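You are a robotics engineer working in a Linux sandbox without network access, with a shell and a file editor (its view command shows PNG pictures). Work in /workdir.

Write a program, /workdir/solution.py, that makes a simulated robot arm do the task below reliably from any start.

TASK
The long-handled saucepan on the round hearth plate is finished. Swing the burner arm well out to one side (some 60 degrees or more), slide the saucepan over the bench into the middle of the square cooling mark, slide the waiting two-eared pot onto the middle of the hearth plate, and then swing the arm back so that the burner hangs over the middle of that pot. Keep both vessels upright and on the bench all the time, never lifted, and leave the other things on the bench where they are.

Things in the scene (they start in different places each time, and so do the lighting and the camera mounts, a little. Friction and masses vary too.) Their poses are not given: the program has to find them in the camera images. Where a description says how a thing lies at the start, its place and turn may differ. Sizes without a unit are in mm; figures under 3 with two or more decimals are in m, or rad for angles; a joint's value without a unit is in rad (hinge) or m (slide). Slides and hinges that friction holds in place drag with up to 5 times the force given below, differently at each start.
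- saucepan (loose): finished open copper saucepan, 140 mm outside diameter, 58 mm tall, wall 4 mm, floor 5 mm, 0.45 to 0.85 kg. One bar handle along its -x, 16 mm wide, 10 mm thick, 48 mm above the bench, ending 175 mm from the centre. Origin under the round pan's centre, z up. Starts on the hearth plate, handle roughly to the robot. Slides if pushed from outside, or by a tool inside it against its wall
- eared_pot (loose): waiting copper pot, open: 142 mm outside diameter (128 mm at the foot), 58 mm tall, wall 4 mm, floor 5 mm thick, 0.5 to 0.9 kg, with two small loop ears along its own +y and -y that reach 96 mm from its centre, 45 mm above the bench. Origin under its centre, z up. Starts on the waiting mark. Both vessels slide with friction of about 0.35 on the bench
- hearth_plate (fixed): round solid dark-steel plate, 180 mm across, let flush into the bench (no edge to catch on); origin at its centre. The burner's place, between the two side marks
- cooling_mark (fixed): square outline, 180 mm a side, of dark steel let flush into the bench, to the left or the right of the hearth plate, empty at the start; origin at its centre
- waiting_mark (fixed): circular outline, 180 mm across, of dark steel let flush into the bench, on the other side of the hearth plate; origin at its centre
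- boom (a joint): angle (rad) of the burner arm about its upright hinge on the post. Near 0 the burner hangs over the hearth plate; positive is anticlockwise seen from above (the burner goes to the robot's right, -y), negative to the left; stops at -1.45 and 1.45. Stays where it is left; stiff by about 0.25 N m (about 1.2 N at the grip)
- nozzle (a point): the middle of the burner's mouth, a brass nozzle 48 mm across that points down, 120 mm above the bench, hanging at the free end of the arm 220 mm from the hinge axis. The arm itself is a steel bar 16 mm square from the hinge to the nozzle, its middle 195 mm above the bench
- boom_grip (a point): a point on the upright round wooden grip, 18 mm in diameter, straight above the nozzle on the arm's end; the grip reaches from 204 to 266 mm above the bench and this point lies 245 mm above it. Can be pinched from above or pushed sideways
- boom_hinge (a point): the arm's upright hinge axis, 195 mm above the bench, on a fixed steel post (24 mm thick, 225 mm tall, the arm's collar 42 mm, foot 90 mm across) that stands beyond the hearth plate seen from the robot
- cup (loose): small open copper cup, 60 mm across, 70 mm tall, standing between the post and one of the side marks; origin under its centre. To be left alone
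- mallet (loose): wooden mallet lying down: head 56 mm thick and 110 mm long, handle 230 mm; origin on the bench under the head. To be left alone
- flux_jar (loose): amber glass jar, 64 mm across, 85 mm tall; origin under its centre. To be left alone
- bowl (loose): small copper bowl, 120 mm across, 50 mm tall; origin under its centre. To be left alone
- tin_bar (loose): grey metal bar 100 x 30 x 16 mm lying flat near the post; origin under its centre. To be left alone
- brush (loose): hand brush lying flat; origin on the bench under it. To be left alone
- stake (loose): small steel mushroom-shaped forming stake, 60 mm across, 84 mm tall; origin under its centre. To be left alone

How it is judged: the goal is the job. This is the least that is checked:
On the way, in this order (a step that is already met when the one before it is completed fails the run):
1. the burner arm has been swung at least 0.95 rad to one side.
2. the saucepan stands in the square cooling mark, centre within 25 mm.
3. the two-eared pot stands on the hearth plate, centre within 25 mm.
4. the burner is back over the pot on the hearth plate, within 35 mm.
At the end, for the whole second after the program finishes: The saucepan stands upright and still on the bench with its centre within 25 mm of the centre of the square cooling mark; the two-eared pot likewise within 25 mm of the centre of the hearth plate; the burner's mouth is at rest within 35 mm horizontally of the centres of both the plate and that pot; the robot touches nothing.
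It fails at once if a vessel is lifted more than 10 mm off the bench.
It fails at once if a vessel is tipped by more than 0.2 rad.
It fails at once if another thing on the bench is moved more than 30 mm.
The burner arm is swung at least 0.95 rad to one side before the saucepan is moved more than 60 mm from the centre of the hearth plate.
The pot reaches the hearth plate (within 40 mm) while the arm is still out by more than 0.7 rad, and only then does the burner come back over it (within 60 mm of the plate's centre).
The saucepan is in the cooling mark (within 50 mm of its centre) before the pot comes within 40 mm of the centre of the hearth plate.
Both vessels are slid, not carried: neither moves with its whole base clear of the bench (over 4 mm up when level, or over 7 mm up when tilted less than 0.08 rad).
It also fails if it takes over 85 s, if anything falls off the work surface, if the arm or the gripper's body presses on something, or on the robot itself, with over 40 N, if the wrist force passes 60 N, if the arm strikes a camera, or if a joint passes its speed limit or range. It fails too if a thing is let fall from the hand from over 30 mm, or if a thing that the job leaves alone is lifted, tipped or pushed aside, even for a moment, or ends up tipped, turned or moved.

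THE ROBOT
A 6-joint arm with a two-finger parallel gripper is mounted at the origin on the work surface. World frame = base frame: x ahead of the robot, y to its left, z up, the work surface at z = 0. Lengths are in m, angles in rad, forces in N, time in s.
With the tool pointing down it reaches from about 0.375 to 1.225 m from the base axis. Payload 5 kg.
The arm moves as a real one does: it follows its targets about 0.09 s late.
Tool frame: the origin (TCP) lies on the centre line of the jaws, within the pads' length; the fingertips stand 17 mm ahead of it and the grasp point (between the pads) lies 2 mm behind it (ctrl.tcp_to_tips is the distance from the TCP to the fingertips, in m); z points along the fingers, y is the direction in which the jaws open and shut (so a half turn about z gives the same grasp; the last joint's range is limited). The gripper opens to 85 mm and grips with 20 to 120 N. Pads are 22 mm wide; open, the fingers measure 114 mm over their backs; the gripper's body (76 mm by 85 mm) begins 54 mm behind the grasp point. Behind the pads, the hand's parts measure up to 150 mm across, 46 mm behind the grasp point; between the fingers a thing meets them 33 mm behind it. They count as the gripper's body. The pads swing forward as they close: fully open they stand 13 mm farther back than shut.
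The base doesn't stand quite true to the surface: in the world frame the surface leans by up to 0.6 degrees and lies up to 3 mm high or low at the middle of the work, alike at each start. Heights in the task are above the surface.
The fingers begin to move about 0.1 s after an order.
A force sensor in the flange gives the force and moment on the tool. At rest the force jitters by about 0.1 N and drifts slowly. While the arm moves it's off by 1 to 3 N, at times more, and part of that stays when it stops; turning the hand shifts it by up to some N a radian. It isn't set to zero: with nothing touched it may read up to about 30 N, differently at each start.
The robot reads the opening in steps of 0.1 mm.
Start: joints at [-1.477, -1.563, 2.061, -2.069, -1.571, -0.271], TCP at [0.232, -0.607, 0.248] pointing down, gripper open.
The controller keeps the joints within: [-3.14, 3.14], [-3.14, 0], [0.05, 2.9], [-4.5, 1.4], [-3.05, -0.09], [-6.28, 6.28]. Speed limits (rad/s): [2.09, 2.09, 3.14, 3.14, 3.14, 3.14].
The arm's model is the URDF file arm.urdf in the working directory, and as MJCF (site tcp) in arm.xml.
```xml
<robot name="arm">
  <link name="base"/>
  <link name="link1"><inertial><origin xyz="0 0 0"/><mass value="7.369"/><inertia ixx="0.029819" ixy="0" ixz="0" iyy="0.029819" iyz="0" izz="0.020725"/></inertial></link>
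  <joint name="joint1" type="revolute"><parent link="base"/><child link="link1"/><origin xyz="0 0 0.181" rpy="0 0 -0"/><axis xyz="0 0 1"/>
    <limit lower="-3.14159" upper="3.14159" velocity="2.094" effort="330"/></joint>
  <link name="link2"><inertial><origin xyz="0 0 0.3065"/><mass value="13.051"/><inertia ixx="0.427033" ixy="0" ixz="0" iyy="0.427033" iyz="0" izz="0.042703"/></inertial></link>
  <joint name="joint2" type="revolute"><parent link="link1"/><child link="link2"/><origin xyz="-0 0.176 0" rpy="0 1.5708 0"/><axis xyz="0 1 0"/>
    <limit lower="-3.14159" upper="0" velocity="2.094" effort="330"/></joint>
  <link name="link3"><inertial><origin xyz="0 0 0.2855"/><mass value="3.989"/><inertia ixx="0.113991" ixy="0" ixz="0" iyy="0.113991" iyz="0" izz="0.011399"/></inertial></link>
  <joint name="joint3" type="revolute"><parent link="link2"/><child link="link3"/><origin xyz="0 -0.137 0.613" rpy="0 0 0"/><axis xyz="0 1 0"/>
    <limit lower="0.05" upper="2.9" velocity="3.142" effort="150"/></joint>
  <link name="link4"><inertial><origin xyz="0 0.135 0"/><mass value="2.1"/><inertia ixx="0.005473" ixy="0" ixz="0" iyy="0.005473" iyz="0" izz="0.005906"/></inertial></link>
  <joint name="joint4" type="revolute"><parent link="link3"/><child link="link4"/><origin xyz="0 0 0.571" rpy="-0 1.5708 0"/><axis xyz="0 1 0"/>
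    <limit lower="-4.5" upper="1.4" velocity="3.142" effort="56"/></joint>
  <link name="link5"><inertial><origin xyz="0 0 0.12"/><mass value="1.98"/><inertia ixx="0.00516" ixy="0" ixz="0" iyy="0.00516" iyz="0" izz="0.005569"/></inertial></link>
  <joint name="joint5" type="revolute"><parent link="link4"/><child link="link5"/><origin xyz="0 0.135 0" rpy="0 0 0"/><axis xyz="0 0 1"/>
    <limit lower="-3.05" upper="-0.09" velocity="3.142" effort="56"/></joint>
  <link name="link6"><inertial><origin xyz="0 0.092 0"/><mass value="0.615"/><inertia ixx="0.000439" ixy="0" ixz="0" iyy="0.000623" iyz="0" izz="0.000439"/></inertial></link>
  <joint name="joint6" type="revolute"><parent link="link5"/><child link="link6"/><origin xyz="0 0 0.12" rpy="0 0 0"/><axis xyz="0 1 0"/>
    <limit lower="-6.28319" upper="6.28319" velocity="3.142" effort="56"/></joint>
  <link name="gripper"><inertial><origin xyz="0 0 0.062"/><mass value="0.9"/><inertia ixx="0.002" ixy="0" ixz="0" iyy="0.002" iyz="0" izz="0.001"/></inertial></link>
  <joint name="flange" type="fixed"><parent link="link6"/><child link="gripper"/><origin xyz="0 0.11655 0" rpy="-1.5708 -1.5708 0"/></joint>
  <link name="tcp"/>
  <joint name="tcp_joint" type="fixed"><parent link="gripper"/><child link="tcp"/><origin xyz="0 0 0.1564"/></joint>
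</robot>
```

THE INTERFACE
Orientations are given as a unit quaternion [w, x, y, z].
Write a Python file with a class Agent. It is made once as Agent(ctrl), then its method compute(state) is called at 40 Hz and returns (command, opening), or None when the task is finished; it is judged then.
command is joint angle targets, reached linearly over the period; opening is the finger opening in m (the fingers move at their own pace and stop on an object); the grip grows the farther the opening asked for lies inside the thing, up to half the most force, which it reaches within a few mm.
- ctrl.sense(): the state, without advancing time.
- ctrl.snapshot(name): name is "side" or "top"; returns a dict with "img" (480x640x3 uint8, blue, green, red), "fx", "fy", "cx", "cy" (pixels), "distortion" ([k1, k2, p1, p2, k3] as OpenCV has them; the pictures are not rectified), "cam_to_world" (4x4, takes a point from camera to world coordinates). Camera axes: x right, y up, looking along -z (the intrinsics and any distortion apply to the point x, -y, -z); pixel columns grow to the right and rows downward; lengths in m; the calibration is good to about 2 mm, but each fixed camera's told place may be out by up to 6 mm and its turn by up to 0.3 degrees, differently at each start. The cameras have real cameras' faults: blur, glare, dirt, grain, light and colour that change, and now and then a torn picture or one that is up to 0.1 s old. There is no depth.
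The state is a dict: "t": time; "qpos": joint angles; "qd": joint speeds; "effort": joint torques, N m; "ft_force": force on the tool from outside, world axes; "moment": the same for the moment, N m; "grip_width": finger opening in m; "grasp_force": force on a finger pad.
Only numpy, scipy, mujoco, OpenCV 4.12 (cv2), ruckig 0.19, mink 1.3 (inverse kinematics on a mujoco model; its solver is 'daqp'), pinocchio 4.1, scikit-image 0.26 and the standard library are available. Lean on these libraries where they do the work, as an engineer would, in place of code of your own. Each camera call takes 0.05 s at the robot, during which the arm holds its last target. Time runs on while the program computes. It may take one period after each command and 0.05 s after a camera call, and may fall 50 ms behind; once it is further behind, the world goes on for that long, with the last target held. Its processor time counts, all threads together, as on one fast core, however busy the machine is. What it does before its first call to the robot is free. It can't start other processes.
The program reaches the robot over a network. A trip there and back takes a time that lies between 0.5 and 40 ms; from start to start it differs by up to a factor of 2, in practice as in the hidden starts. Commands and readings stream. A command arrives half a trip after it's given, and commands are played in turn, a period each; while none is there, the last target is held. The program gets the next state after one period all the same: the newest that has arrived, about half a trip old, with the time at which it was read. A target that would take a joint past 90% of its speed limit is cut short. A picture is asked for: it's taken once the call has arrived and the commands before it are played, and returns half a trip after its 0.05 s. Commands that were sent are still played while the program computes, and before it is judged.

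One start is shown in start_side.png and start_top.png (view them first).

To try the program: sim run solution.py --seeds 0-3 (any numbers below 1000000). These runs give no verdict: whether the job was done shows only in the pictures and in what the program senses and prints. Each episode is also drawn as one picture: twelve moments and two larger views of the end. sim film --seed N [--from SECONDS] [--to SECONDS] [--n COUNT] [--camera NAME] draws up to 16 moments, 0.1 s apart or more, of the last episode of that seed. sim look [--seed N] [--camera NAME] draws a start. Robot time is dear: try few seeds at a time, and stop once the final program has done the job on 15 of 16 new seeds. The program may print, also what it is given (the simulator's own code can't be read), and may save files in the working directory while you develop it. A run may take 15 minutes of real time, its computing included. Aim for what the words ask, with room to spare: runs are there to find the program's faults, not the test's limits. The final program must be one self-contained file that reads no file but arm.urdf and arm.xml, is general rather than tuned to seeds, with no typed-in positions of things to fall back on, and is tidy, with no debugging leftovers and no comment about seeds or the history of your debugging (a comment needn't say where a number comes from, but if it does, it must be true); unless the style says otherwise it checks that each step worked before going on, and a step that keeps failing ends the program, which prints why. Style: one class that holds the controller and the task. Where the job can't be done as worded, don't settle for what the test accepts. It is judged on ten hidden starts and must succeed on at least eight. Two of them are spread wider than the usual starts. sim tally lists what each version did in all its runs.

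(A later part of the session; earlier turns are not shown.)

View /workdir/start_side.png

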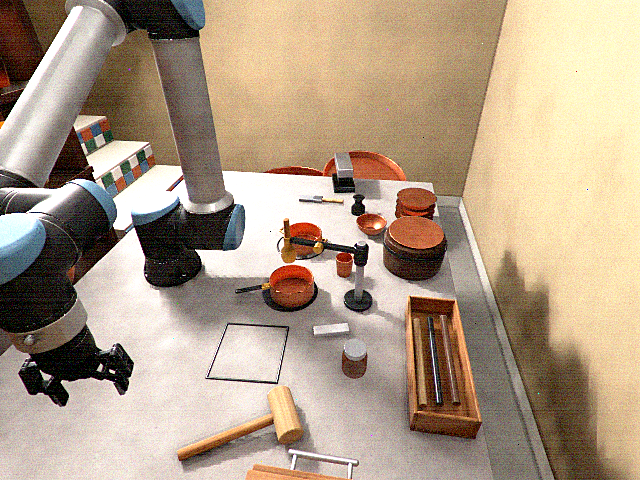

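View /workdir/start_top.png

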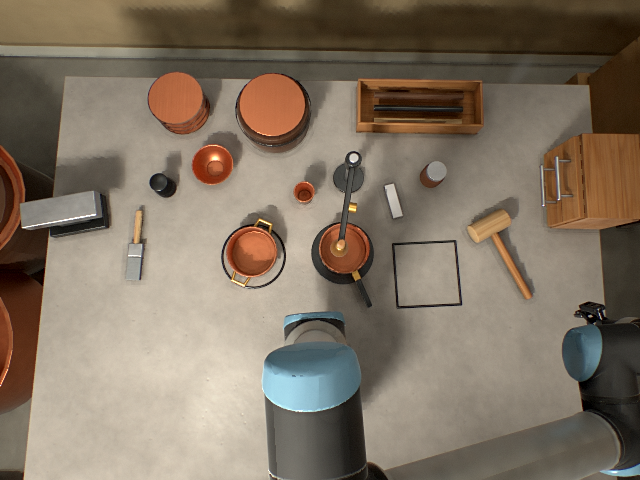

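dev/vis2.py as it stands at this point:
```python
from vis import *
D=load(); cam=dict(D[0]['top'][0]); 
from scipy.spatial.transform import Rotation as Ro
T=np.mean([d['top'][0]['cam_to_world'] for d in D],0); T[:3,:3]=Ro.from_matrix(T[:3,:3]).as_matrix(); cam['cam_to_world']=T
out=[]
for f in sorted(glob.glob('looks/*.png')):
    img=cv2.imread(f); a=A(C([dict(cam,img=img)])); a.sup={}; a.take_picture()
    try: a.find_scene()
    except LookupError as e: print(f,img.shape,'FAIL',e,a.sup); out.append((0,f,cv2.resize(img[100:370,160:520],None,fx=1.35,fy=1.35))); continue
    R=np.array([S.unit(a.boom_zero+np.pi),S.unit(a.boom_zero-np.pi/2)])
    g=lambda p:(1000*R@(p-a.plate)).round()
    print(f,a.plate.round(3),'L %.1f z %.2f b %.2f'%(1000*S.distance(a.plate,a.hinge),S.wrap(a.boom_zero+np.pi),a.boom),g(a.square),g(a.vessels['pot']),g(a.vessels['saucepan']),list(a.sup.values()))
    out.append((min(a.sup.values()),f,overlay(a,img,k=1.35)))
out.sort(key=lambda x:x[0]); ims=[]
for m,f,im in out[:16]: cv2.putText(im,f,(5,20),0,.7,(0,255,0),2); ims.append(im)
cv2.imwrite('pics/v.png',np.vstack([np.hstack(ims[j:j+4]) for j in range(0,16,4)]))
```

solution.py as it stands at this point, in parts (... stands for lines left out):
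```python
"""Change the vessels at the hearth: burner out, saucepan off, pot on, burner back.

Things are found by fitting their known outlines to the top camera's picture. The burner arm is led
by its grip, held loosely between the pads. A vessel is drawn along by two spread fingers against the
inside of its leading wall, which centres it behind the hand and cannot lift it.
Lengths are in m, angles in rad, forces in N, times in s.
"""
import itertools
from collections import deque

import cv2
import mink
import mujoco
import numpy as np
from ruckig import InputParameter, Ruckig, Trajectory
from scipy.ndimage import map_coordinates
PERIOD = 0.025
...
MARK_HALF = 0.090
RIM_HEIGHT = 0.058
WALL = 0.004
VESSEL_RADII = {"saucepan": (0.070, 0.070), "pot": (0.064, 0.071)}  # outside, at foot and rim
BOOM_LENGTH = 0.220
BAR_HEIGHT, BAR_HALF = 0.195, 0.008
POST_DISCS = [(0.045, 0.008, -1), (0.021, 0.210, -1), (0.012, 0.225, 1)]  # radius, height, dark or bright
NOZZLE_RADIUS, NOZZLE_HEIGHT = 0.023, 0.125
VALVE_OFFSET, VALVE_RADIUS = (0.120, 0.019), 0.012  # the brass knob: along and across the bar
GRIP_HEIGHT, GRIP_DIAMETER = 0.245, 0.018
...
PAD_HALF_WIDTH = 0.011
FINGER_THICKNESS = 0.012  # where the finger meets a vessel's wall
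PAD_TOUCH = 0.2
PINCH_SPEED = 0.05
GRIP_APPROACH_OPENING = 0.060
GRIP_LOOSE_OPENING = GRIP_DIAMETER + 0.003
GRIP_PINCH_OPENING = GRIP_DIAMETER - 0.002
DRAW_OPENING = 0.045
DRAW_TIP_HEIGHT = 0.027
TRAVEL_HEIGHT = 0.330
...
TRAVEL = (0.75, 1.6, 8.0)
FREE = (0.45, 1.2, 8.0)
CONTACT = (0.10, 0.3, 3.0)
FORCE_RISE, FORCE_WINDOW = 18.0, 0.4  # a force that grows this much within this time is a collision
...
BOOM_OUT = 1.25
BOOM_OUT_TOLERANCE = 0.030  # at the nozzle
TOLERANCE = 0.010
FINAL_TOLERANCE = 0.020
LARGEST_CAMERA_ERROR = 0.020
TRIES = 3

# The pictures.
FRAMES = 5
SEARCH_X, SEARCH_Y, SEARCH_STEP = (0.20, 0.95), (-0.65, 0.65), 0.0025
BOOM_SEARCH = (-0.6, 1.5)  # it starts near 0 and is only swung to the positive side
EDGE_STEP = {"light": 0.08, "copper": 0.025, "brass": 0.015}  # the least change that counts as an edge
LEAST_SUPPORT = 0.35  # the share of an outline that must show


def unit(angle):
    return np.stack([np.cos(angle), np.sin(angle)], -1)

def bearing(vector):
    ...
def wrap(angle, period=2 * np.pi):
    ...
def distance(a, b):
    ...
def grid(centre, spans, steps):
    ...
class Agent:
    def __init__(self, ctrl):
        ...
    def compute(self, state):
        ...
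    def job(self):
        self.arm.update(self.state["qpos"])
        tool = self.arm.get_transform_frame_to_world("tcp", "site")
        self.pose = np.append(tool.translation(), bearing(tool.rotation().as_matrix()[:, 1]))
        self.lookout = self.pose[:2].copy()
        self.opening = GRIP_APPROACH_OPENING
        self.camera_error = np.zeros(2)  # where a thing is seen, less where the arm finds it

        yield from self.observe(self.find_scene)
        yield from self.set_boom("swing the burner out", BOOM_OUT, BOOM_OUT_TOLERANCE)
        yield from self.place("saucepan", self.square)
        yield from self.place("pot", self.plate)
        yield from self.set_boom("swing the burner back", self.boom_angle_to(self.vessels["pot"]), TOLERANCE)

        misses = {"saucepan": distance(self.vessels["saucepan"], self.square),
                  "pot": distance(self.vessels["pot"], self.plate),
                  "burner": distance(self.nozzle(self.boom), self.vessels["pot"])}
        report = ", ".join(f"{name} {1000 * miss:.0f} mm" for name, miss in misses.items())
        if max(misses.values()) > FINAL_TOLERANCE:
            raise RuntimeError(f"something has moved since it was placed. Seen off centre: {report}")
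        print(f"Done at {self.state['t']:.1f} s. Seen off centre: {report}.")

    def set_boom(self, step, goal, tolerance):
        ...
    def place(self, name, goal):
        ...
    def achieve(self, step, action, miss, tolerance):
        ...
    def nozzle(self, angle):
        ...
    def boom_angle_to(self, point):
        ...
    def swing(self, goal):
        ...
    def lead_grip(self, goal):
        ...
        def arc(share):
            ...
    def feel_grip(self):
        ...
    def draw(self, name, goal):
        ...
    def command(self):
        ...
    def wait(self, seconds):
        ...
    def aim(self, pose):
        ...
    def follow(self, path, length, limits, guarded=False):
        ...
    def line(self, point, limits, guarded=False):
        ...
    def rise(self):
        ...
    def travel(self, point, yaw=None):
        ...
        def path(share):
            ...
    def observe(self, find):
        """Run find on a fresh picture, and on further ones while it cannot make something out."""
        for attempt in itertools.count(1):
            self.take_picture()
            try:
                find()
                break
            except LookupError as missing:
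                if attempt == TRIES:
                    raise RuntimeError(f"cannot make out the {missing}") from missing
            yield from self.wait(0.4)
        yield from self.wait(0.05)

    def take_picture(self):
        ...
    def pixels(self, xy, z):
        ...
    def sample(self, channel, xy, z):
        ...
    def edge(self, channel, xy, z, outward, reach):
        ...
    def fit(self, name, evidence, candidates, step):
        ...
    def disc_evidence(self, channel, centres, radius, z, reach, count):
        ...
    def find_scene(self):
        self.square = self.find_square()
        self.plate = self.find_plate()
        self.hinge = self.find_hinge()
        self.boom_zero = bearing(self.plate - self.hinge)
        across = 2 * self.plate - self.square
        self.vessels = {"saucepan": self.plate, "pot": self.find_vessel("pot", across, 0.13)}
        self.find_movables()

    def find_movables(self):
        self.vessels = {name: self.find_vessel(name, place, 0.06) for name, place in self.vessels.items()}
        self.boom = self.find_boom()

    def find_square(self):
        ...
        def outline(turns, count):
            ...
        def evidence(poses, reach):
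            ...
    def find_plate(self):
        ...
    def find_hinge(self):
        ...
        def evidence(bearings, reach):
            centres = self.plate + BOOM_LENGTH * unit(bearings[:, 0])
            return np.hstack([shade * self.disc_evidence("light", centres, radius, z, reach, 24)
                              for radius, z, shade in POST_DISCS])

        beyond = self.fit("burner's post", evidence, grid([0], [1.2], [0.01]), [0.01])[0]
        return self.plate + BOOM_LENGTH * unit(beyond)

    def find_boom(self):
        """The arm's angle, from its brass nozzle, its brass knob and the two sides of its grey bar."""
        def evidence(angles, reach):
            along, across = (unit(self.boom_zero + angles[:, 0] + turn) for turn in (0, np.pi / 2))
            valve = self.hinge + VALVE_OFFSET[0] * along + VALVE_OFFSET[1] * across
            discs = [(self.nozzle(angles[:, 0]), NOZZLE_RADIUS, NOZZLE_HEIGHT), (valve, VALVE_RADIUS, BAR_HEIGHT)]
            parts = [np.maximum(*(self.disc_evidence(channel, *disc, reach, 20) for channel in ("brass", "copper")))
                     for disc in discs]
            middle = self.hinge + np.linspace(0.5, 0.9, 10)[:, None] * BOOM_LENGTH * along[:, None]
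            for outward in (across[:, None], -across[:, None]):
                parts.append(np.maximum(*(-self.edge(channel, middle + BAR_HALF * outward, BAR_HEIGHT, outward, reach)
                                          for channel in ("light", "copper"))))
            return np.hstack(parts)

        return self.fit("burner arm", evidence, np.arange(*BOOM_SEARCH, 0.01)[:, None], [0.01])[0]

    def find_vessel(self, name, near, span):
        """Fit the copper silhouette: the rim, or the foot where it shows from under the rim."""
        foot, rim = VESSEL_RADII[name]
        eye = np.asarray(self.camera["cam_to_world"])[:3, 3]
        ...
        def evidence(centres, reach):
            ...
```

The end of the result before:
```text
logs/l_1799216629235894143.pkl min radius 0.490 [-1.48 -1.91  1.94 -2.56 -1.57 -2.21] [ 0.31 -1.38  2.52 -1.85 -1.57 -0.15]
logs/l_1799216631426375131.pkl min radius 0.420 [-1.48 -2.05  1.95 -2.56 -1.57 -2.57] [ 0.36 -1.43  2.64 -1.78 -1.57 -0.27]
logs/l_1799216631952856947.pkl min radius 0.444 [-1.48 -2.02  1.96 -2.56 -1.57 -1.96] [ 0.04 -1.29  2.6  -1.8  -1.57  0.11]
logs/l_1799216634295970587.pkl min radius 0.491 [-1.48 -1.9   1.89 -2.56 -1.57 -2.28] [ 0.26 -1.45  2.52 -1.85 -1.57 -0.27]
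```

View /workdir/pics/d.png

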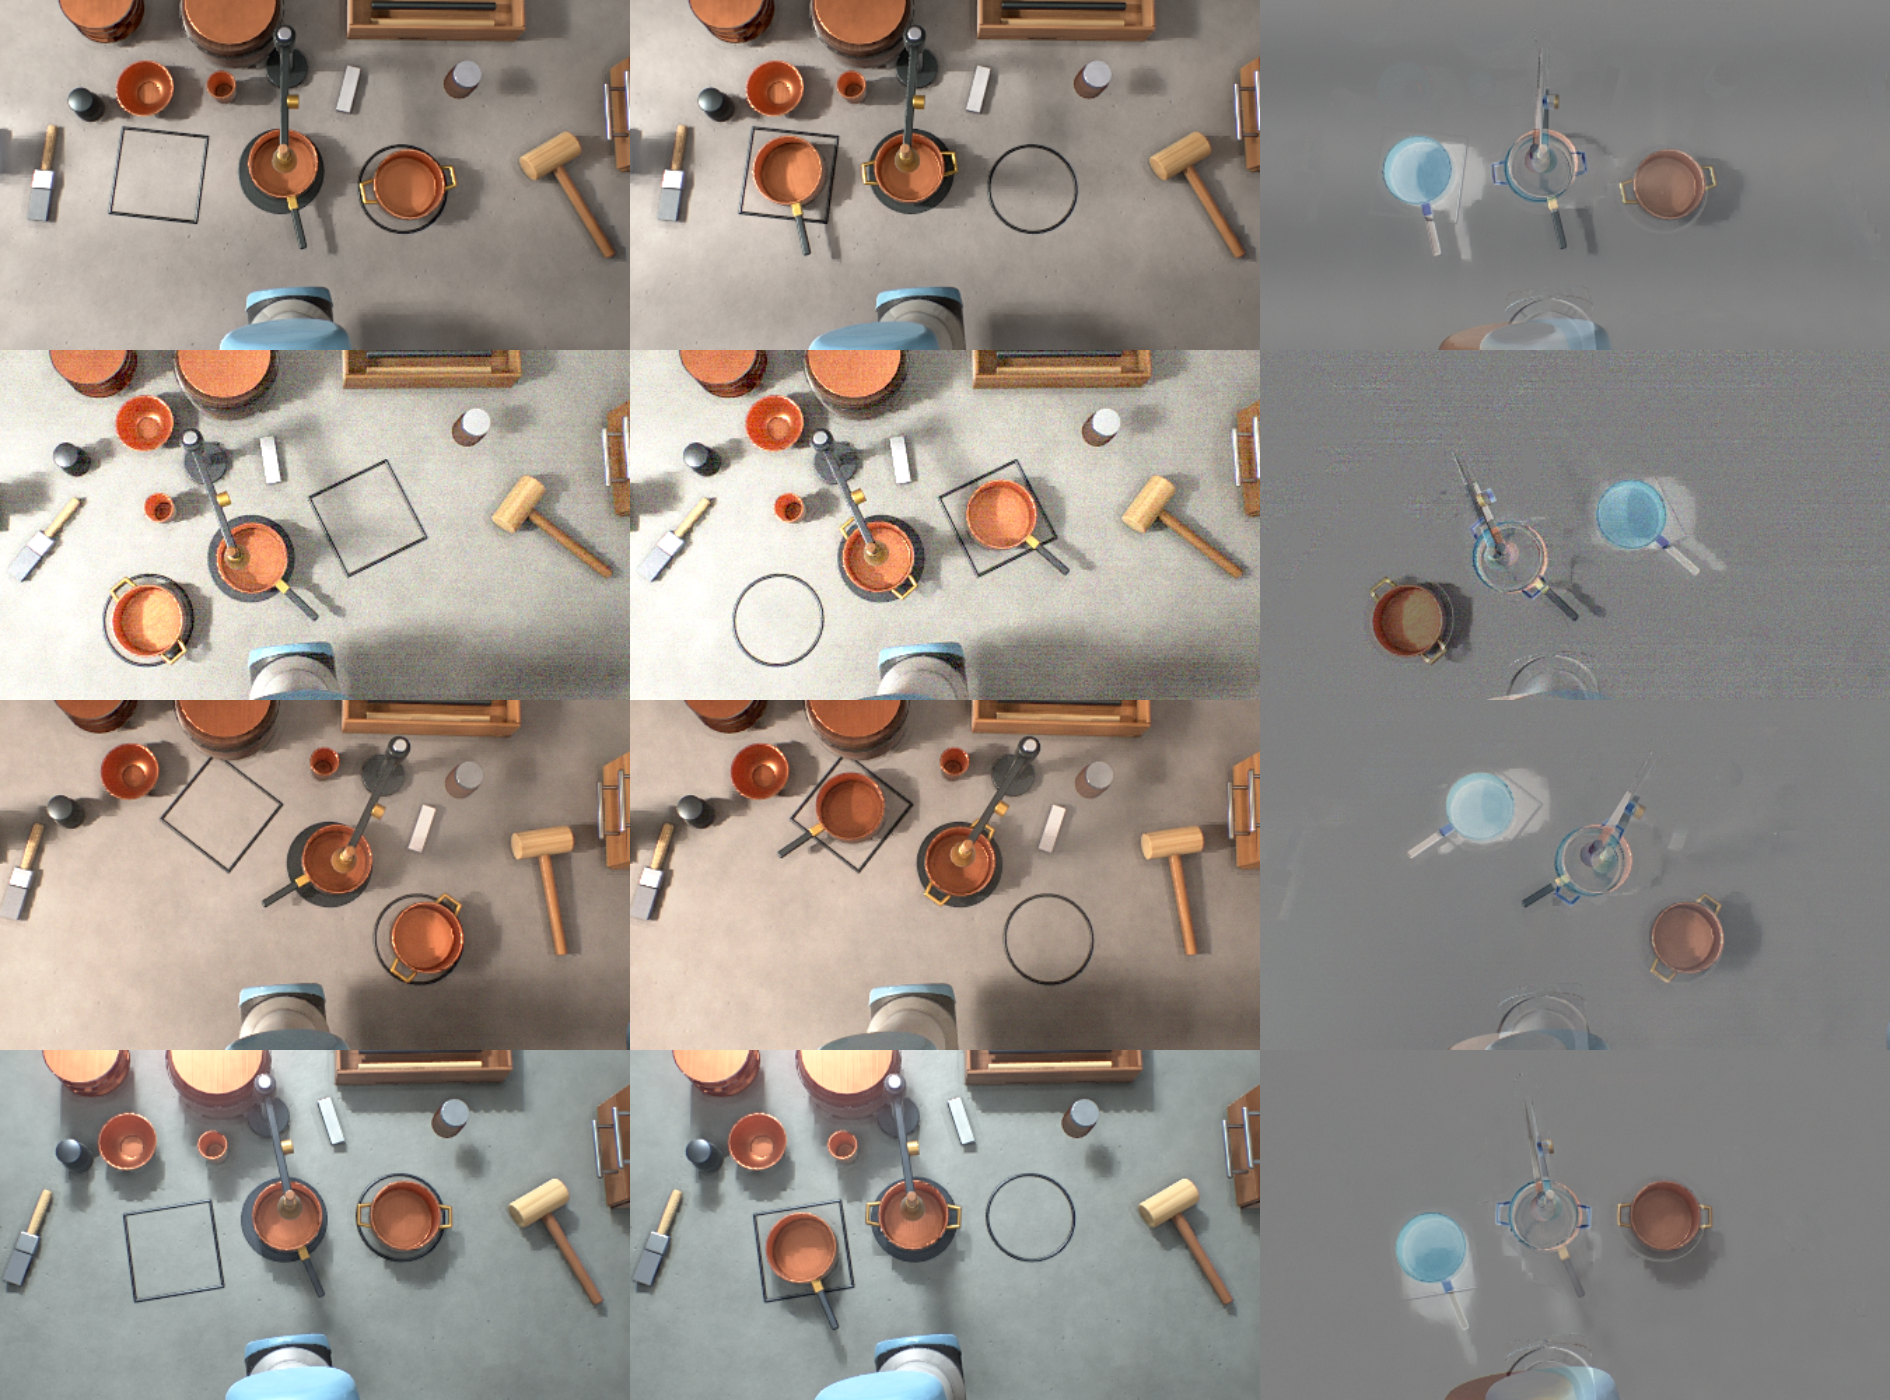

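```bash
cd /workdir; python - <<'E'
s=open('solution.py').read()
def rep(a,b):
    global s
    assert s.count(a)==1,a
    s=s.replace(a,b)
rep('''        yield from self.place("saucepan", self.square)
        yield from self.place("pot", self.plate)
''','''        error_at_grip = self.camera_error.copy()  # it differs by a few mm from the error on the bench
        yield from self.place("saucepan", self.square)
        yield from self.place("pot", self.plate)
        self.camera_error = error_at_grip
''')
rep("import itertools\n","")
rep("itertools.count(1)","range(1, TRIES + 1)")
rep('BOOM_SEARCH = (-0.6, 1.5)  # it starts near 0 and is only swung to the positive side\n','BOOM_START_RANGE, BOOM_WORK_RANGE = (-0.6, 0.6), (-0.6, 1.5)  # it is only swung to the positive side\n')
rep('''        self.find_movables()

    def find_movables(self):''','''        self.find_movables(BOOM_START_RANGE)

    def find_movables(self, boom_range=BOOM_WORK_RANGE):''')
rep("self.boom = self.find_boom()","self.boom = self.find_boom(boom_range)")
rep("def find_boom(self):","def find_boom(self, boom_range):")
rep("*BOOM_SEARCH","*boom_range")
rep("which centres it behind the hand and cannot lift it.","which centres it behind the hand without gripping it.")
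rep("something has moved since it was placed. Seen off centre: {report}","the last look shows things out of place: {report}")
open('solution.py','w').write(s)
E
cat solution.py dev/tail.py > dev/fault.py; cat >> dev/fault.py <<'E'
    def draw(s,name,goal):
        if name=='saucepan' and not hasattr(s,'f1'):
            s.f1=1; goal=goal+np.array([0.026,0.0])
        return (yield from super().draw(name,goal))
    def swing(s,goal):
        if not hasattr(s,'f2'):
            s.f2=1; s.boom+=0.35
        return (yield from super().swing(goal))
E
sim run dev/fault.py --seeds 129; python dev/vis2.py | grep -c FAIL; cat solution.py
```

```text
seed 129: ran (62.36 s, 0.69 s of it while the program computed)
  peaks (forces smoothed over 0.04 s; joint_speed as a share of its limit): {'wrist_N': 7.33, 'joint_speed': 0.58}
  printed:
    t 1.0 boom 0.060 pan-sq [ -68.8 -241.7] pot-pl [-118.2 -205. ] err [0. 0.] [1.0, 0.94, 0.89, 1.0, 0.97, 0.97]
      feel None w 0.0160 f 0.0
    t 8.6 boom 0.060 pan-sq [ -68.8 -241.7] pot-pl [-118.2 -205. ] err [0. 0.] [0.97, 1.0, 0.97]
    Failed to swing the burner out: the grip was not between the pads.
      feel [-0.3 -1.1] w 0.0170 f 46.6
      feel [0. 0.] w 0.0170 f 46.7
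    t 19.4 boom 1.243 pan-sq [ -68.8 -241.7] pot-pl [-118.2 -205. ] err [0.3 1.1] [1.0, 1.0, 0.95]
    t 30.6 boom 1.243 pan-sq [23.3 -3.3] pot-pl [-118.2 -205. ] err [-0.8  2. ] [1.0, 1.0, 0.97]
    Failed to slide the saucepan to its place: it ended 24 mm out.
    t 39.8 boom 1.243 pan-sq [-0.7 -1.3] pot-pl [-118.2 -205. ] err [-0.8  2. ] [1.0, 1.0, 0.97]
    t 50.2 boom 1.243 pan-sq [-0.7 -1.3] pot-pl [-2.7 -2.7] err [-1.5  0.6] [1.0, 1.0, 0.97]
      feel [0. 0.] w 0.0170 f 46.7
      feel [0. 0.] w 0.0170 f 46.7
    t 61.0 boom 0.020 pan-sq [-0.7 -1.3] pot-pl [-2.7 -2.7] err [-0.8  2. ] [1.0, 0.97, 0.93]
    Done at 61.0 s. Seen off centre: saucepan 1 mm, pot 4 mm, burner 2 mm.
    log 1799216780210464560
seed 129 drawn, picture: /workdir/pics/film_31_129.png
1 run
0
"""Change the vessels at the hearth: burner out, saucepan off, pot on, burner back.

Things are found by fitting their known outlines to the top camera's picture. The burner arm is led
by its grip, held loosely between the pads. A vessel is drawn along by two spread fingers against the
inside of its leading wall, which centres it behind the hand without gripping it.
Lengths are in m, angles in rad, forces in N, times in s.
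"""
from collections import deque

import cv2
import mink
import mujoco
import numpy as np
from ruckig import InputParameter, Ruckig, Trajectory
from scipy.ndimage import map_coordinates

PERIOD = 0.025

# The things.
MARK_HALF = 0.090
RIM_HEIGHT = 0.058
WALL = 0.004
VESSEL_RADII = {"saucepan": (0.070, 0.070), "pot": (0.064, 0.071)}  # outside, at foot and rim
BOOM_LENGTH = 0.220
BAR_HEIGHT, BAR_HALF = 0.195, 0.008
POST_DISCS = [(0.045, 0.008, -1), (0.021, 0.210, -1), (0.012, 0.225, 1)]  # radius, height, dark or bright
NOZZLE_RADIUS, NOZZLE_HEIGHT = 0.023, 0.125
VALVE_OFFSET, VALVE_RADIUS = (0.120, 0.019), 0.012  # the brass knob: along and across the bar
GRIP_HEIGHT, GRIP_DIAMETER = 0.245, 0.018

# The hand.
PAD_HALF_WIDTH = 0.011
FINGER_THICKNESS = 0.012  # where the finger meets a vessel's wall
PAD_TOUCH = 0.2
PINCH_SPEED = 0.05
GRIP_APPROACH_OPENING = 0.060
GRIP_LOOSE_OPENING = GRIP_DIAMETER + 0.003
GRIP_PINCH_OPENING = GRIP_DIAMETER - 0.002
DRAW_OPENING = 0.045
DRAW_TIP_HEIGHT = 0.027
TRAVEL_HEIGHT = 0.330

# Limits on speed, acceleration and jerk along a path.
TRAVEL = (0.75, 1.6, 8.0)
FREE = (0.45, 1.2, 8.0)
CONTACT = (0.10, 0.3, 3.0)
FORCE_RISE, FORCE_WINDOW = 18.0, 0.4  # a force that grows this much within this time is a collision

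# The job.
BOOM_OUT = 1.25
BOOM_OUT_TOLERANCE = 0.030  # at the nozzle
TOLERANCE = 0.010
FINAL_TOLERANCE = 0.020
LARGEST_CAMERA_ERROR = 0.020
TRIES = 3

# The pictures.
FRAMES = 5
SEARCH_X, SEARCH_Y, SEARCH_STEP = (0.20, 0.95), (-0.65, 0.65), 0.0025
BOOM_START_RANGE, BOOM_WORK_RANGE = (-0.6, 0.6), (-0.6, 1.5)  # it is only swung to the positive side
EDGE_STEP = {"light": 0.08, "copper": 0.025, "brass": 0.015}  # the least change that counts as an edge
LEAST_SUPPORT = 0.35  # the share of an outline that must show


def unit(angle):
    return np.stack([np.cos(angle), np.sin(angle)], -1)


def bearing(vector):
    return np.arctan2(vector[..., 1], vector[..., 0])


def wrap(angle, period=2 * np.pi):
    return (angle + period / 2) % period - period / 2


def distance(a, b):
    return np.linalg.norm(a - b, axis=-1)


def grid(centre, spans, steps):
    """All points of a regular grid about centre, one a row."""
    axes = [c + step * np.arange(-round(span / step), round(span / step) + 1)
            for c, span, step in zip(centre, spans, steps)]
    return np.stack(np.meshgrid(*axes, indexing="ij"), -1).reshape(-1, len(axes))


class Agent:
    def __init__(self, ctrl):
        self.ctrl = ctrl
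        self.model = mujoco.MjModel.from_xml_path("arm.xml")
        self.arm = mink.Configuration(self.model)
        self.tool_task = mink.FrameTask("tcp", "site", position_cost=1.0, orientation_cost=1.0)
        self.steps = self.job()

    def compute(self, state):
        self.state = state
        try:
            return next(self.steps, None)
        except RuntimeError as failure:
            print(f"Stopped at {state['t']:.1f} s: {failure}")
            return None

    # ------------------------------------------------------------------ the task

    def job(self):
        self.arm.update(self.state["qpos"])
        tool = self.arm.get_transform_frame_to_world("tcp", "site")
        self.pose = np.append(tool.translation(), bearing(tool.rotation().as_matrix()[:, 1]))
        self.lookout = self.pose[:2].copy()
        self.opening = GRIP_APPROACH_OPENING
        self.camera_error = np.zeros(2)  # where a thing is seen, less where the arm finds it

        yield from self.observe(self.find_scene)
        yield from self.set_boom("swing the burner out", BOOM_OUT, BOOM_OUT_TOLERANCE)
        error_at_grip = self.camera_error.copy()  # it differs by a few mm from the error on the bench
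        yield from self.place("saucepan", self.square)
        yield from self.place("pot", self.plate)
        self.camera_error = error_at_grip
        yield from self.set_boom("swing the burner back", self.boom_angle_to(self.vessels["pot"]), TOLERANCE)

        misses = {"saucepan": distance(self.vessels["saucepan"], self.square),
                  "pot": distance(self.vessels["pot"], self.plate),
                  "burner": distance(self.nozzle(self.boom), self.vessels["pot"])}
        report = ", ".join(f"{name} {1000 * miss:.0f} mm" for name, miss in misses.items())
        if max(misses.values()) > FINAL_TOLERANCE:
            raise RuntimeError(f"the last look shows things out of place: {report}")
        print(f"Done at {self.state['t']:.1f} s. Seen off centre: {report}.")

    def set_boom(self, step, goal, tolerance):
        yield from self.achieve(step, lambda: self.swing(goal),
                                lambda: self.nozzle(self.boom) - self.nozzle(goal), tolerance)

    def place(self, name, goal):
        yield from self.achieve(f"slide the {name} to its place", lambda: self.draw(name, goal),
                                lambda: self.vessels[name] - goal, TOLERANCE)

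    def achieve(self, step, action, miss, tolerance):
        """Act, then measure the miss from the lookout; try again from what is seen there if need be.

        A small miss after an untroubled move is the camera's error, and is allowed for from then on.
        """
        for _ in range(TRIES):
            trouble = yield from action()
            yield from self.travel(self.lookout)
            yield from self.observe(self.find_movables)
            gap = np.linalg.norm(miss())
            if not trouble and gap < LARGEST_CAMERA_ERROR:
                self.camera_error += miss()
            if gap < tolerance:
                return
            trouble = trouble or f"it ended {1000 * gap:.0f} mm out"
            print(f"Failed to {step}: {trouble}.")
        raise RuntimeError(f"could not {step} in {TRIES} tries: {trouble}")

    def nozzle(self, angle):
        return self.hinge + BOOM_LENGTH * unit(self.boom_zero + angle)

    def boom_angle_to(self, point):
        return wrap(bearing(point - self.hinge) - self.boom_zero)

    def swing(self, goal):
        """Lead the burner arm to the angle goal. Returns what went wrong, if anything."""
        self.opening = GRIP_APPROACH_OPENING
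        yield from self.travel(self.nozzle(self.boom) - self.camera_error, self.boom_zero + self.boom + np.pi / 2)
        trouble = yield from self.lead_grip(goal)
        self.opening = GRIP_APPROACH_OPENING
        yield from self.wait(0.4)
        yield from self.rise()
        return trouble

    def lead_grip(self, goal):
        if not (yield from self.line([*self.pose[:2], GRIP_HEIGHT], CONTACT, guarded=True)):
            return "the hand struck something on its way down to the grip"
        offset = yield from self.feel_grip()
        if offset is None:
            return "the grip was not between the pads"
        self.camera_error -= offset
        self.opening = GRIP_LOOSE_OPENING
        yield from self.wait(0.25)

        hinge, yaw = self.hinge - self.camera_error, self.pose[3]
        radius, start = distance(self.pose[:2], hinge), bearing(self.pose[:2] - hinge)
        turn = wrap(self.boom_zero + goal - start)

        def arc(share):
            return np.array([*(hinge + radius * unit(start + share * turn)), GRIP_HEIGHT, yaw + share * turn])

        if not (yield from self.follow(arc, radius * abs(turn), CONTACT, guarded=True)):
            return "the burner arm was blocked"
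        yield from self.wait(0.1)
        if (yield from self.feel_grip()) is None:
            return "the grip slipped out from between the pads"
        return None

    def feel_grip(self):
        """Pinch slowly, which centres the grip in the jaws.

        Returns how far from their middle the first pad met it, as a vector, or None if it isn't there.
        """
        jaws = unit(self.pose[3])
        readings = []
        for _ in range(round(((self.opening - GRIP_PINCH_OPENING) / PINCH_SPEED + 0.35) / PERIOD)):
            self.opening = max(GRIP_PINCH_OPENING, self.opening - PINCH_SPEED * PERIOD)
            yield self.command()
            readings.append((self.state["grip_width"], self.state["grasp_force"], self.state["ft_force"][:2] @ jaws))
        width, pad_force, push = np.array(readings).T
        if pad_force[-1] < PAD_TOUCH or abs(width[-1] - GRIP_DIAMETER) > 0.004:
            return None
        free = pad_force < PAD_TOUCH
        one_sided = ~free & (width > GRIP_DIAMETER)
        if not (free.any() and one_sided.any()):
            return np.zeros(2)
        side = np.sign(push[one_sided].mean() - np.median(push[free]))
        return side * (width[one_sided].max() - width[-1]) / 2 * jaws

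    def draw(self, name, goal):
        """Draw a vessel to goal by its inner wall. Returns what went wrong, if anything."""
        start = self.vessels[name]
        heading = bearing(goal - start)
        inner = VESSEL_RADII[name][1] - WALL
        lead = (np.sqrt(inner ** 2 - (DRAW_OPENING / 2 + FINGER_THICKNESS) ** 2) - PAD_HALF_WIDTH) * unit(heading)
        height = DRAW_TIP_HEIGHT + self.ctrl.tcp_to_tips

        self.opening = DRAW_OPENING
        yield from self.travel(start - self.camera_error, heading + np.pi / 2)
        yield from self.line([*self.pose[:2], RIM_HEIGHT + self.ctrl.tcp_to_tips + 0.015], FREE)
        trouble = None
        if not (yield from self.line([*self.pose[:2], height], CONTACT, guarded=True)):
            trouble = f"the hand struck something on its way down into the {name}"
        else:
            if not (yield from self.line([*(goal + lead - self.camera_error), height], CONTACT, guarded=True)):
                trouble = f"the {name} was blocked"
            yield from self.wait(0.15)
            self.vessels[name] = self.pose[:2] - lead + self.camera_error
            yield from self.line([*(self.pose[:2] - 0.75 * lead), height], FREE)
        yield from self.rise()
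        return trouble

    # ------------------------------------------------------------------ moving
    # A pose is (x, y, z, yaw) of the tool pointing down, yaw being the direction the jaws open in.

    def command(self):
        return self.arm.q.copy(), self.opening

    def wait(self, seconds):
        for _ in range(round(seconds / PERIOD)):
            yield self.command()

    def aim(self, pose):
        """Set the joint targets for a pose close to the last one."""
        cos, sin = unit(pose[3])
        rotation = mink.SO3.from_matrix(np.array([[-sin, cos, 0], [cos, sin, 0], [0, 0, -1.0]]))
        self.tool_task.set_target(mink.SE3.from_rotation_and_translation(rotation, pose[:3]))
        for _ in range(2):
            velocity = mink.solve_ik(self.arm, [self.tool_task], PERIOD, "daqp", damping=1e-6)
            self.arm.integrate_inplace(velocity, PERIOD)
        if np.linalg.norm(self.tool_task.compute_error(self.arm)) > 0.005:
            raise RuntimeError(f"the point {pose[:3].round(3)} is out of reach")
        self.pose = pose

    def follow(self, path, length, limits, guarded=False):
        """Move along path(0..1). A guarded move that meets a force backs off and returns False."""
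        if length < 1e-4:
            return True
        request, profile = InputParameter(1), Trajectory(1)
        request.target_position = [length]
        request.max_velocity, request.max_acceleration, request.max_jerk = ([limit] for limit in limits)
        Ruckig(1).calculate(request, profile)
        forces = deque(maxlen=round(FORCE_WINDOW / PERIOD))
        passed = [self.pose]
        for t in np.arange(PERIOD, profile.duration + PERIOD, PERIOD):
            forces.append(np.array(self.state["ft_force"]))
            if guarded and distance(forces[-1], forces[0]) > FORCE_RISE:
                for pose in passed[:-10:-1]:
                    self.aim(pose)
                    yield self.command()
                return False
            self.aim(path(profile.at_time(min(t, profile.duration))[0][0] / length))
            passed.append(self.pose)
            yield self.command()
        return True

    def line(self, point, limits, guarded=False):
        start, end = self.pose, np.append(point, self.pose[3])
        return (yield from self.follow(lambda share: start + share * (end - start),
                                       distance(start, end), limits, guarded))

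    def rise(self):
        yield from self.line([*self.pose[:2], TRAVEL_HEIGHT], FREE)

    def travel(self, point, yaw=None):
        """Go round the base to point, above everything. Without a yaw the hand turns with the arm."""
        yield from self.rise()
        radii = np.linalg.norm([self.pose[:2], point], axis=1)
        start_bearing, start_yaw = bearing(self.pose), self.pose[3]
        turn = wrap(bearing(point) - start_bearing)
        twist = 0.0 if yaw is None else wrap(yaw - start_yaw - turn, np.pi)

        def path(share):
            place = np.interp(share, [0, 1], radii) * unit(start_bearing + share * turn)
            return np.array([*place, TRAVEL_HEIGHT, start_yaw + share * (turn + twist)])

        length = max(np.hypot(radii.mean() * turn, radii[1] - radii[0]), 0.5 * abs(turn), 0.35 * abs(twist))
        yield from self.follow(path, length, TRAVEL)
        yield from self.wait(0.2)

    # ------------------------------------------------------------------ seeing

    def observe(self, find):
        """Run find on a fresh picture, and on further ones while it cannot make something out."""
        for attempt in range(1, TRIES + 1):
            self.take_picture()
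            try:
                find()
                break
            except LookupError as missing:
                if attempt == TRIES:
                    raise RuntimeError(f"cannot make out the {missing}") from missing
            yield from self.wait(0.4)
        yield from self.wait(0.05)

    def take_picture(self):
        """The median of several frames, as channels of log brightness, redness and yellowness."""
        shots = [self.ctrl.snapshot("top") for _ in range(FRAMES)]
        self.camera = shots[0]
        image = np.sort([shot["img"] for shot in shots], axis=0)[FRAMES // 2].astype(np.float32)
        blue, green, red = cv2.split(cv2.GaussianBlur(image, (0, 0), 0.6))
        total = blue + green + red + 30
        self.channels = {"light": np.log(total), "copper": (red - green) / total,
                         "brass": (green - 0.4 * red - 0.6 * blue) / total}

    def pixels(self, xy, z):
        """Columns and rows at which the points xy at heights z are seen."""
        camera = self.camera
        frame = np.asarray(camera["cam_to_world"])
        points = np.concatenate([xy, np.broadcast_to(z, xy.shape[:-1])[..., None]], -1)
        local = (points - frame[:3, 3]) @ frame[:3, :3]
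        x, y = -local[..., 0] / local[..., 2], local[..., 1] / local[..., 2]
        k1, k2, p1, p2, k3 = camera["distortion"]
        r2 = x * x + y * y
        scale = 1 + r2 * (k1 + r2 * (k2 + r2 * k3))
        return (camera["cx"] + camera["fx"] * (x * scale + 2 * p1 * x * y + p2 * (r2 + 2 * x * x)),
                camera["cy"] + camera["fy"] * (y * scale + 2 * p2 * x * y + p1 * (r2 + 2 * y * y)))

    def sample(self, channel, xy, z):
        return map_coordinates(self.channels[channel], self.pixels(xy, z)[::-1], order=1, mode="nearest")

    def edge(self, channel, xy, z, outward, reach):
        """How much higher a channel is just inside an outline than just outside, in edge steps."""
        inside, outside = (self.sample(channel, xy + side * reach * outward, z) for side in (-1, 1))
        return (inside - outside) / EDGE_STEP[channel]

    def fit(self, name, evidence, candidates, step):
        """The candidate pose whose outline the picture supports best, refined on a finer grid.

        evidence(poses, reach) gives an edge strength for each pose and each point of the outline.
        """
        best = candidates[np.tanh(evidence(candidates, 0.004) / 2).mean(-1).argmax()]
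        for scale in (1, 1 / 3):
            near = grid(best, scale * 1.5 * np.array(step), scale * 0.5 * np.array(step))
            best = near[np.arcsinh(evidence(near, 0.0025)).mean(-1).argmax()]
        if (evidence(best[None], 0.004) > 1).mean() < LEAST_SUPPORT:
            raise LookupError(name)
        return best

    def disc_evidence(self, channel, centres, radius, z, reach, count):
        outward = unit(np.arange(count) * 2 * np.pi / count)
        return self.edge(channel, centres[:, None] + radius * outward, z, outward, reach)

    def find_scene(self):
        self.square = self.find_square()
        self.plate = self.find_plate()
        self.hinge = self.find_hinge()
        self.boom_zero = bearing(self.plate - self.hinge)
        across = 2 * self.plate - self.square
        self.vessels = {"saucepan": self.plate, "pot": self.find_vessel("pot", across, 0.13)}
        self.find_movables(BOOM_START_RANGE)

    def find_movables(self, boom_range=BOOM_WORK_RANGE):
        self.vessels = {name: self.find_vessel(name, place, 0.06) for name, place in self.vessels.items()}
        self.boom = self.find_boom(boom_range)

    def find_square(self):
        """Match a square of thin dark lines anywhere on the bench, at any turn."""
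        bench = np.stack(np.meshgrid(np.arange(*SEARCH_X, SEARCH_STEP), np.arange(*SEARCH_Y, SEARCH_STEP),
                                     indexing="ij"), -1)
        lines = cv2.morphologyEx(self.sample("light", bench, 0.0), cv2.MORPH_BLACKHAT, np.ones((7, 7), np.uint8))
        lines = np.tanh(lines / (3 * EDGE_STEP["light"]))

        def outline(turns, count):
            sides = np.repeat(np.arange(4) * np.pi / 2, count) + turns[:, None]
            along = np.tile(np.linspace(-0.9, 0.9, count), 4)[:, None]
            return MARK_HALF * (unit(sides) + along * unit(sides + np.pi / 2)), unit(sides)

        def evidence(poses, reach):
            offsets, outward = outline(poses[:, 2], 16)
            points = poses[:, None, :2] + offsets
            inner, *line, outer = (self.sample("light", points + shift * reach * outward, 0.0)
                                   for shift in (-2.5, -0.4, 0, 0.4, 2.5))
            return (np.minimum(inner, outer) - np.min(line, axis=0)) / EDGE_STEP["light"]

        turns = np.radians(np.arange(0, 90, 3))
        middle = int(1.5 * MARK_HALF / SEARCH_STEP)
        candidates = []
        for turn, offsets in zip(turns, outline(turns, 64)[0]):
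            kernel = np.zeros((2 * middle + 1,) * 2, np.float32)
            np.add.at(kernel, tuple(np.round(offsets / SEARCH_STEP + middle).astype(int).T), 1)
            match = cv2.filter2D(lines, -1, kernel, borderType=cv2.BORDER_CONSTANT)
            candidates.append([*bench.reshape(-1, 2)[match.argmax()], turn])
        return self.fit("cooling mark", evidence, np.array(candidates), (0.003, 0.003, 0.04))[:2]

    def find_plate(self):
        """The dark disc that lies next to the square, to its left or right."""
        places = grid(self.square, (0.22, 0.36), (0.005, 0.005))
        gap = distance(places, self.square)
        places = places[(gap > 2 * MARK_HALF) & (gap < 4 * MARK_HALF)]
        return self.fit("hearth plate",
                        lambda poses, reach: -self.disc_evidence("light", poses, MARK_HALF, 0.0, reach, 48),
                        places, (0.005, 0.005))

    def find_hinge(self):
        """The post's foot, collar and cap, one burner arm's length beyond the plate."""
        def evidence(bearings, reach):
            centres = self.plate + BOOM_LENGTH * unit(bearings[:, 0])
            return np.hstack([shade * self.disc_evidence("light", centres, radius, z, reach, 24)
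                              for radius, z, shade in POST_DISCS])

        beyond = self.fit("burner's post", evidence, grid([0], [1.2], [0.01]), [0.01])[0]
        return self.plate + BOOM_LENGTH * unit(beyond)

    def find_boom(self, boom_range):
        """The arm's angle, from its brass nozzle, its brass knob and the two sides of its grey bar."""
        def evidence(angles, reach):
            along, across = (unit(self.boom_zero + angles[:, 0] + turn) for turn in (0, np.pi / 2))
            valve = self.hinge + VALVE_OFFSET[0] * along + VALVE_OFFSET[1] * across
            discs = [(self.nozzle(angles[:, 0]), NOZZLE_RADIUS, NOZZLE_HEIGHT), (valve, VALVE_RADIUS, BAR_HEIGHT)]
            parts = [np.maximum(*(self.disc_evidence(channel, *disc, reach, 20) for channel in ("brass", "copper")))
                     for disc in discs]
            middle = self.hinge + np.linspace(0.5, 0.9, 10)[:, None] * BOOM_LENGTH * along[:, None]
            for outward in (across[:, None], -across[:, None]):
                parts.append(np.maximum(*(-self.edge(channel, middle + BAR_HALF * outward, BAR_HEIGHT, outward, reach)
                                          for channel in ("light", "copper"))))
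            return np.hstack(parts)

        return self.fit("burner arm", evidence, np.arange(*boom_range, 0.01)[:, None], [0.01])[0]

    def find_vessel(self, name, near, span):
        """Fit the copper silhouette: the rim, or the foot where it shows from under the rim."""
        foot, rim = VESSEL_RADII[name]
        eye = np.asarray(self.camera["cam_to_world"])[:3, 3]
        shrink = 1 - RIM_HEIGHT / eye[2]
        outward = unit(np.arange(60) * 2 * np.pi / 60)

        def evidence(centres, reach):
            foot_shift = ((1 - shrink) * (eye[:2] - centres))[:, None]
            foot_shows = (foot_shift * outward).sum(-1, keepdims=True) + shrink * foot > rim
            offsets = np.where(foot_shows, foot_shift + shrink * foot * outward, rim * outward)
            return self.edge("copper", centres[:, None] + offsets, RIM_HEIGHT, outward, reach)

        return self.fit(name, evidence, grid(near, (span, span), (0.004, 0.004)), (0.004, 0.004))
```

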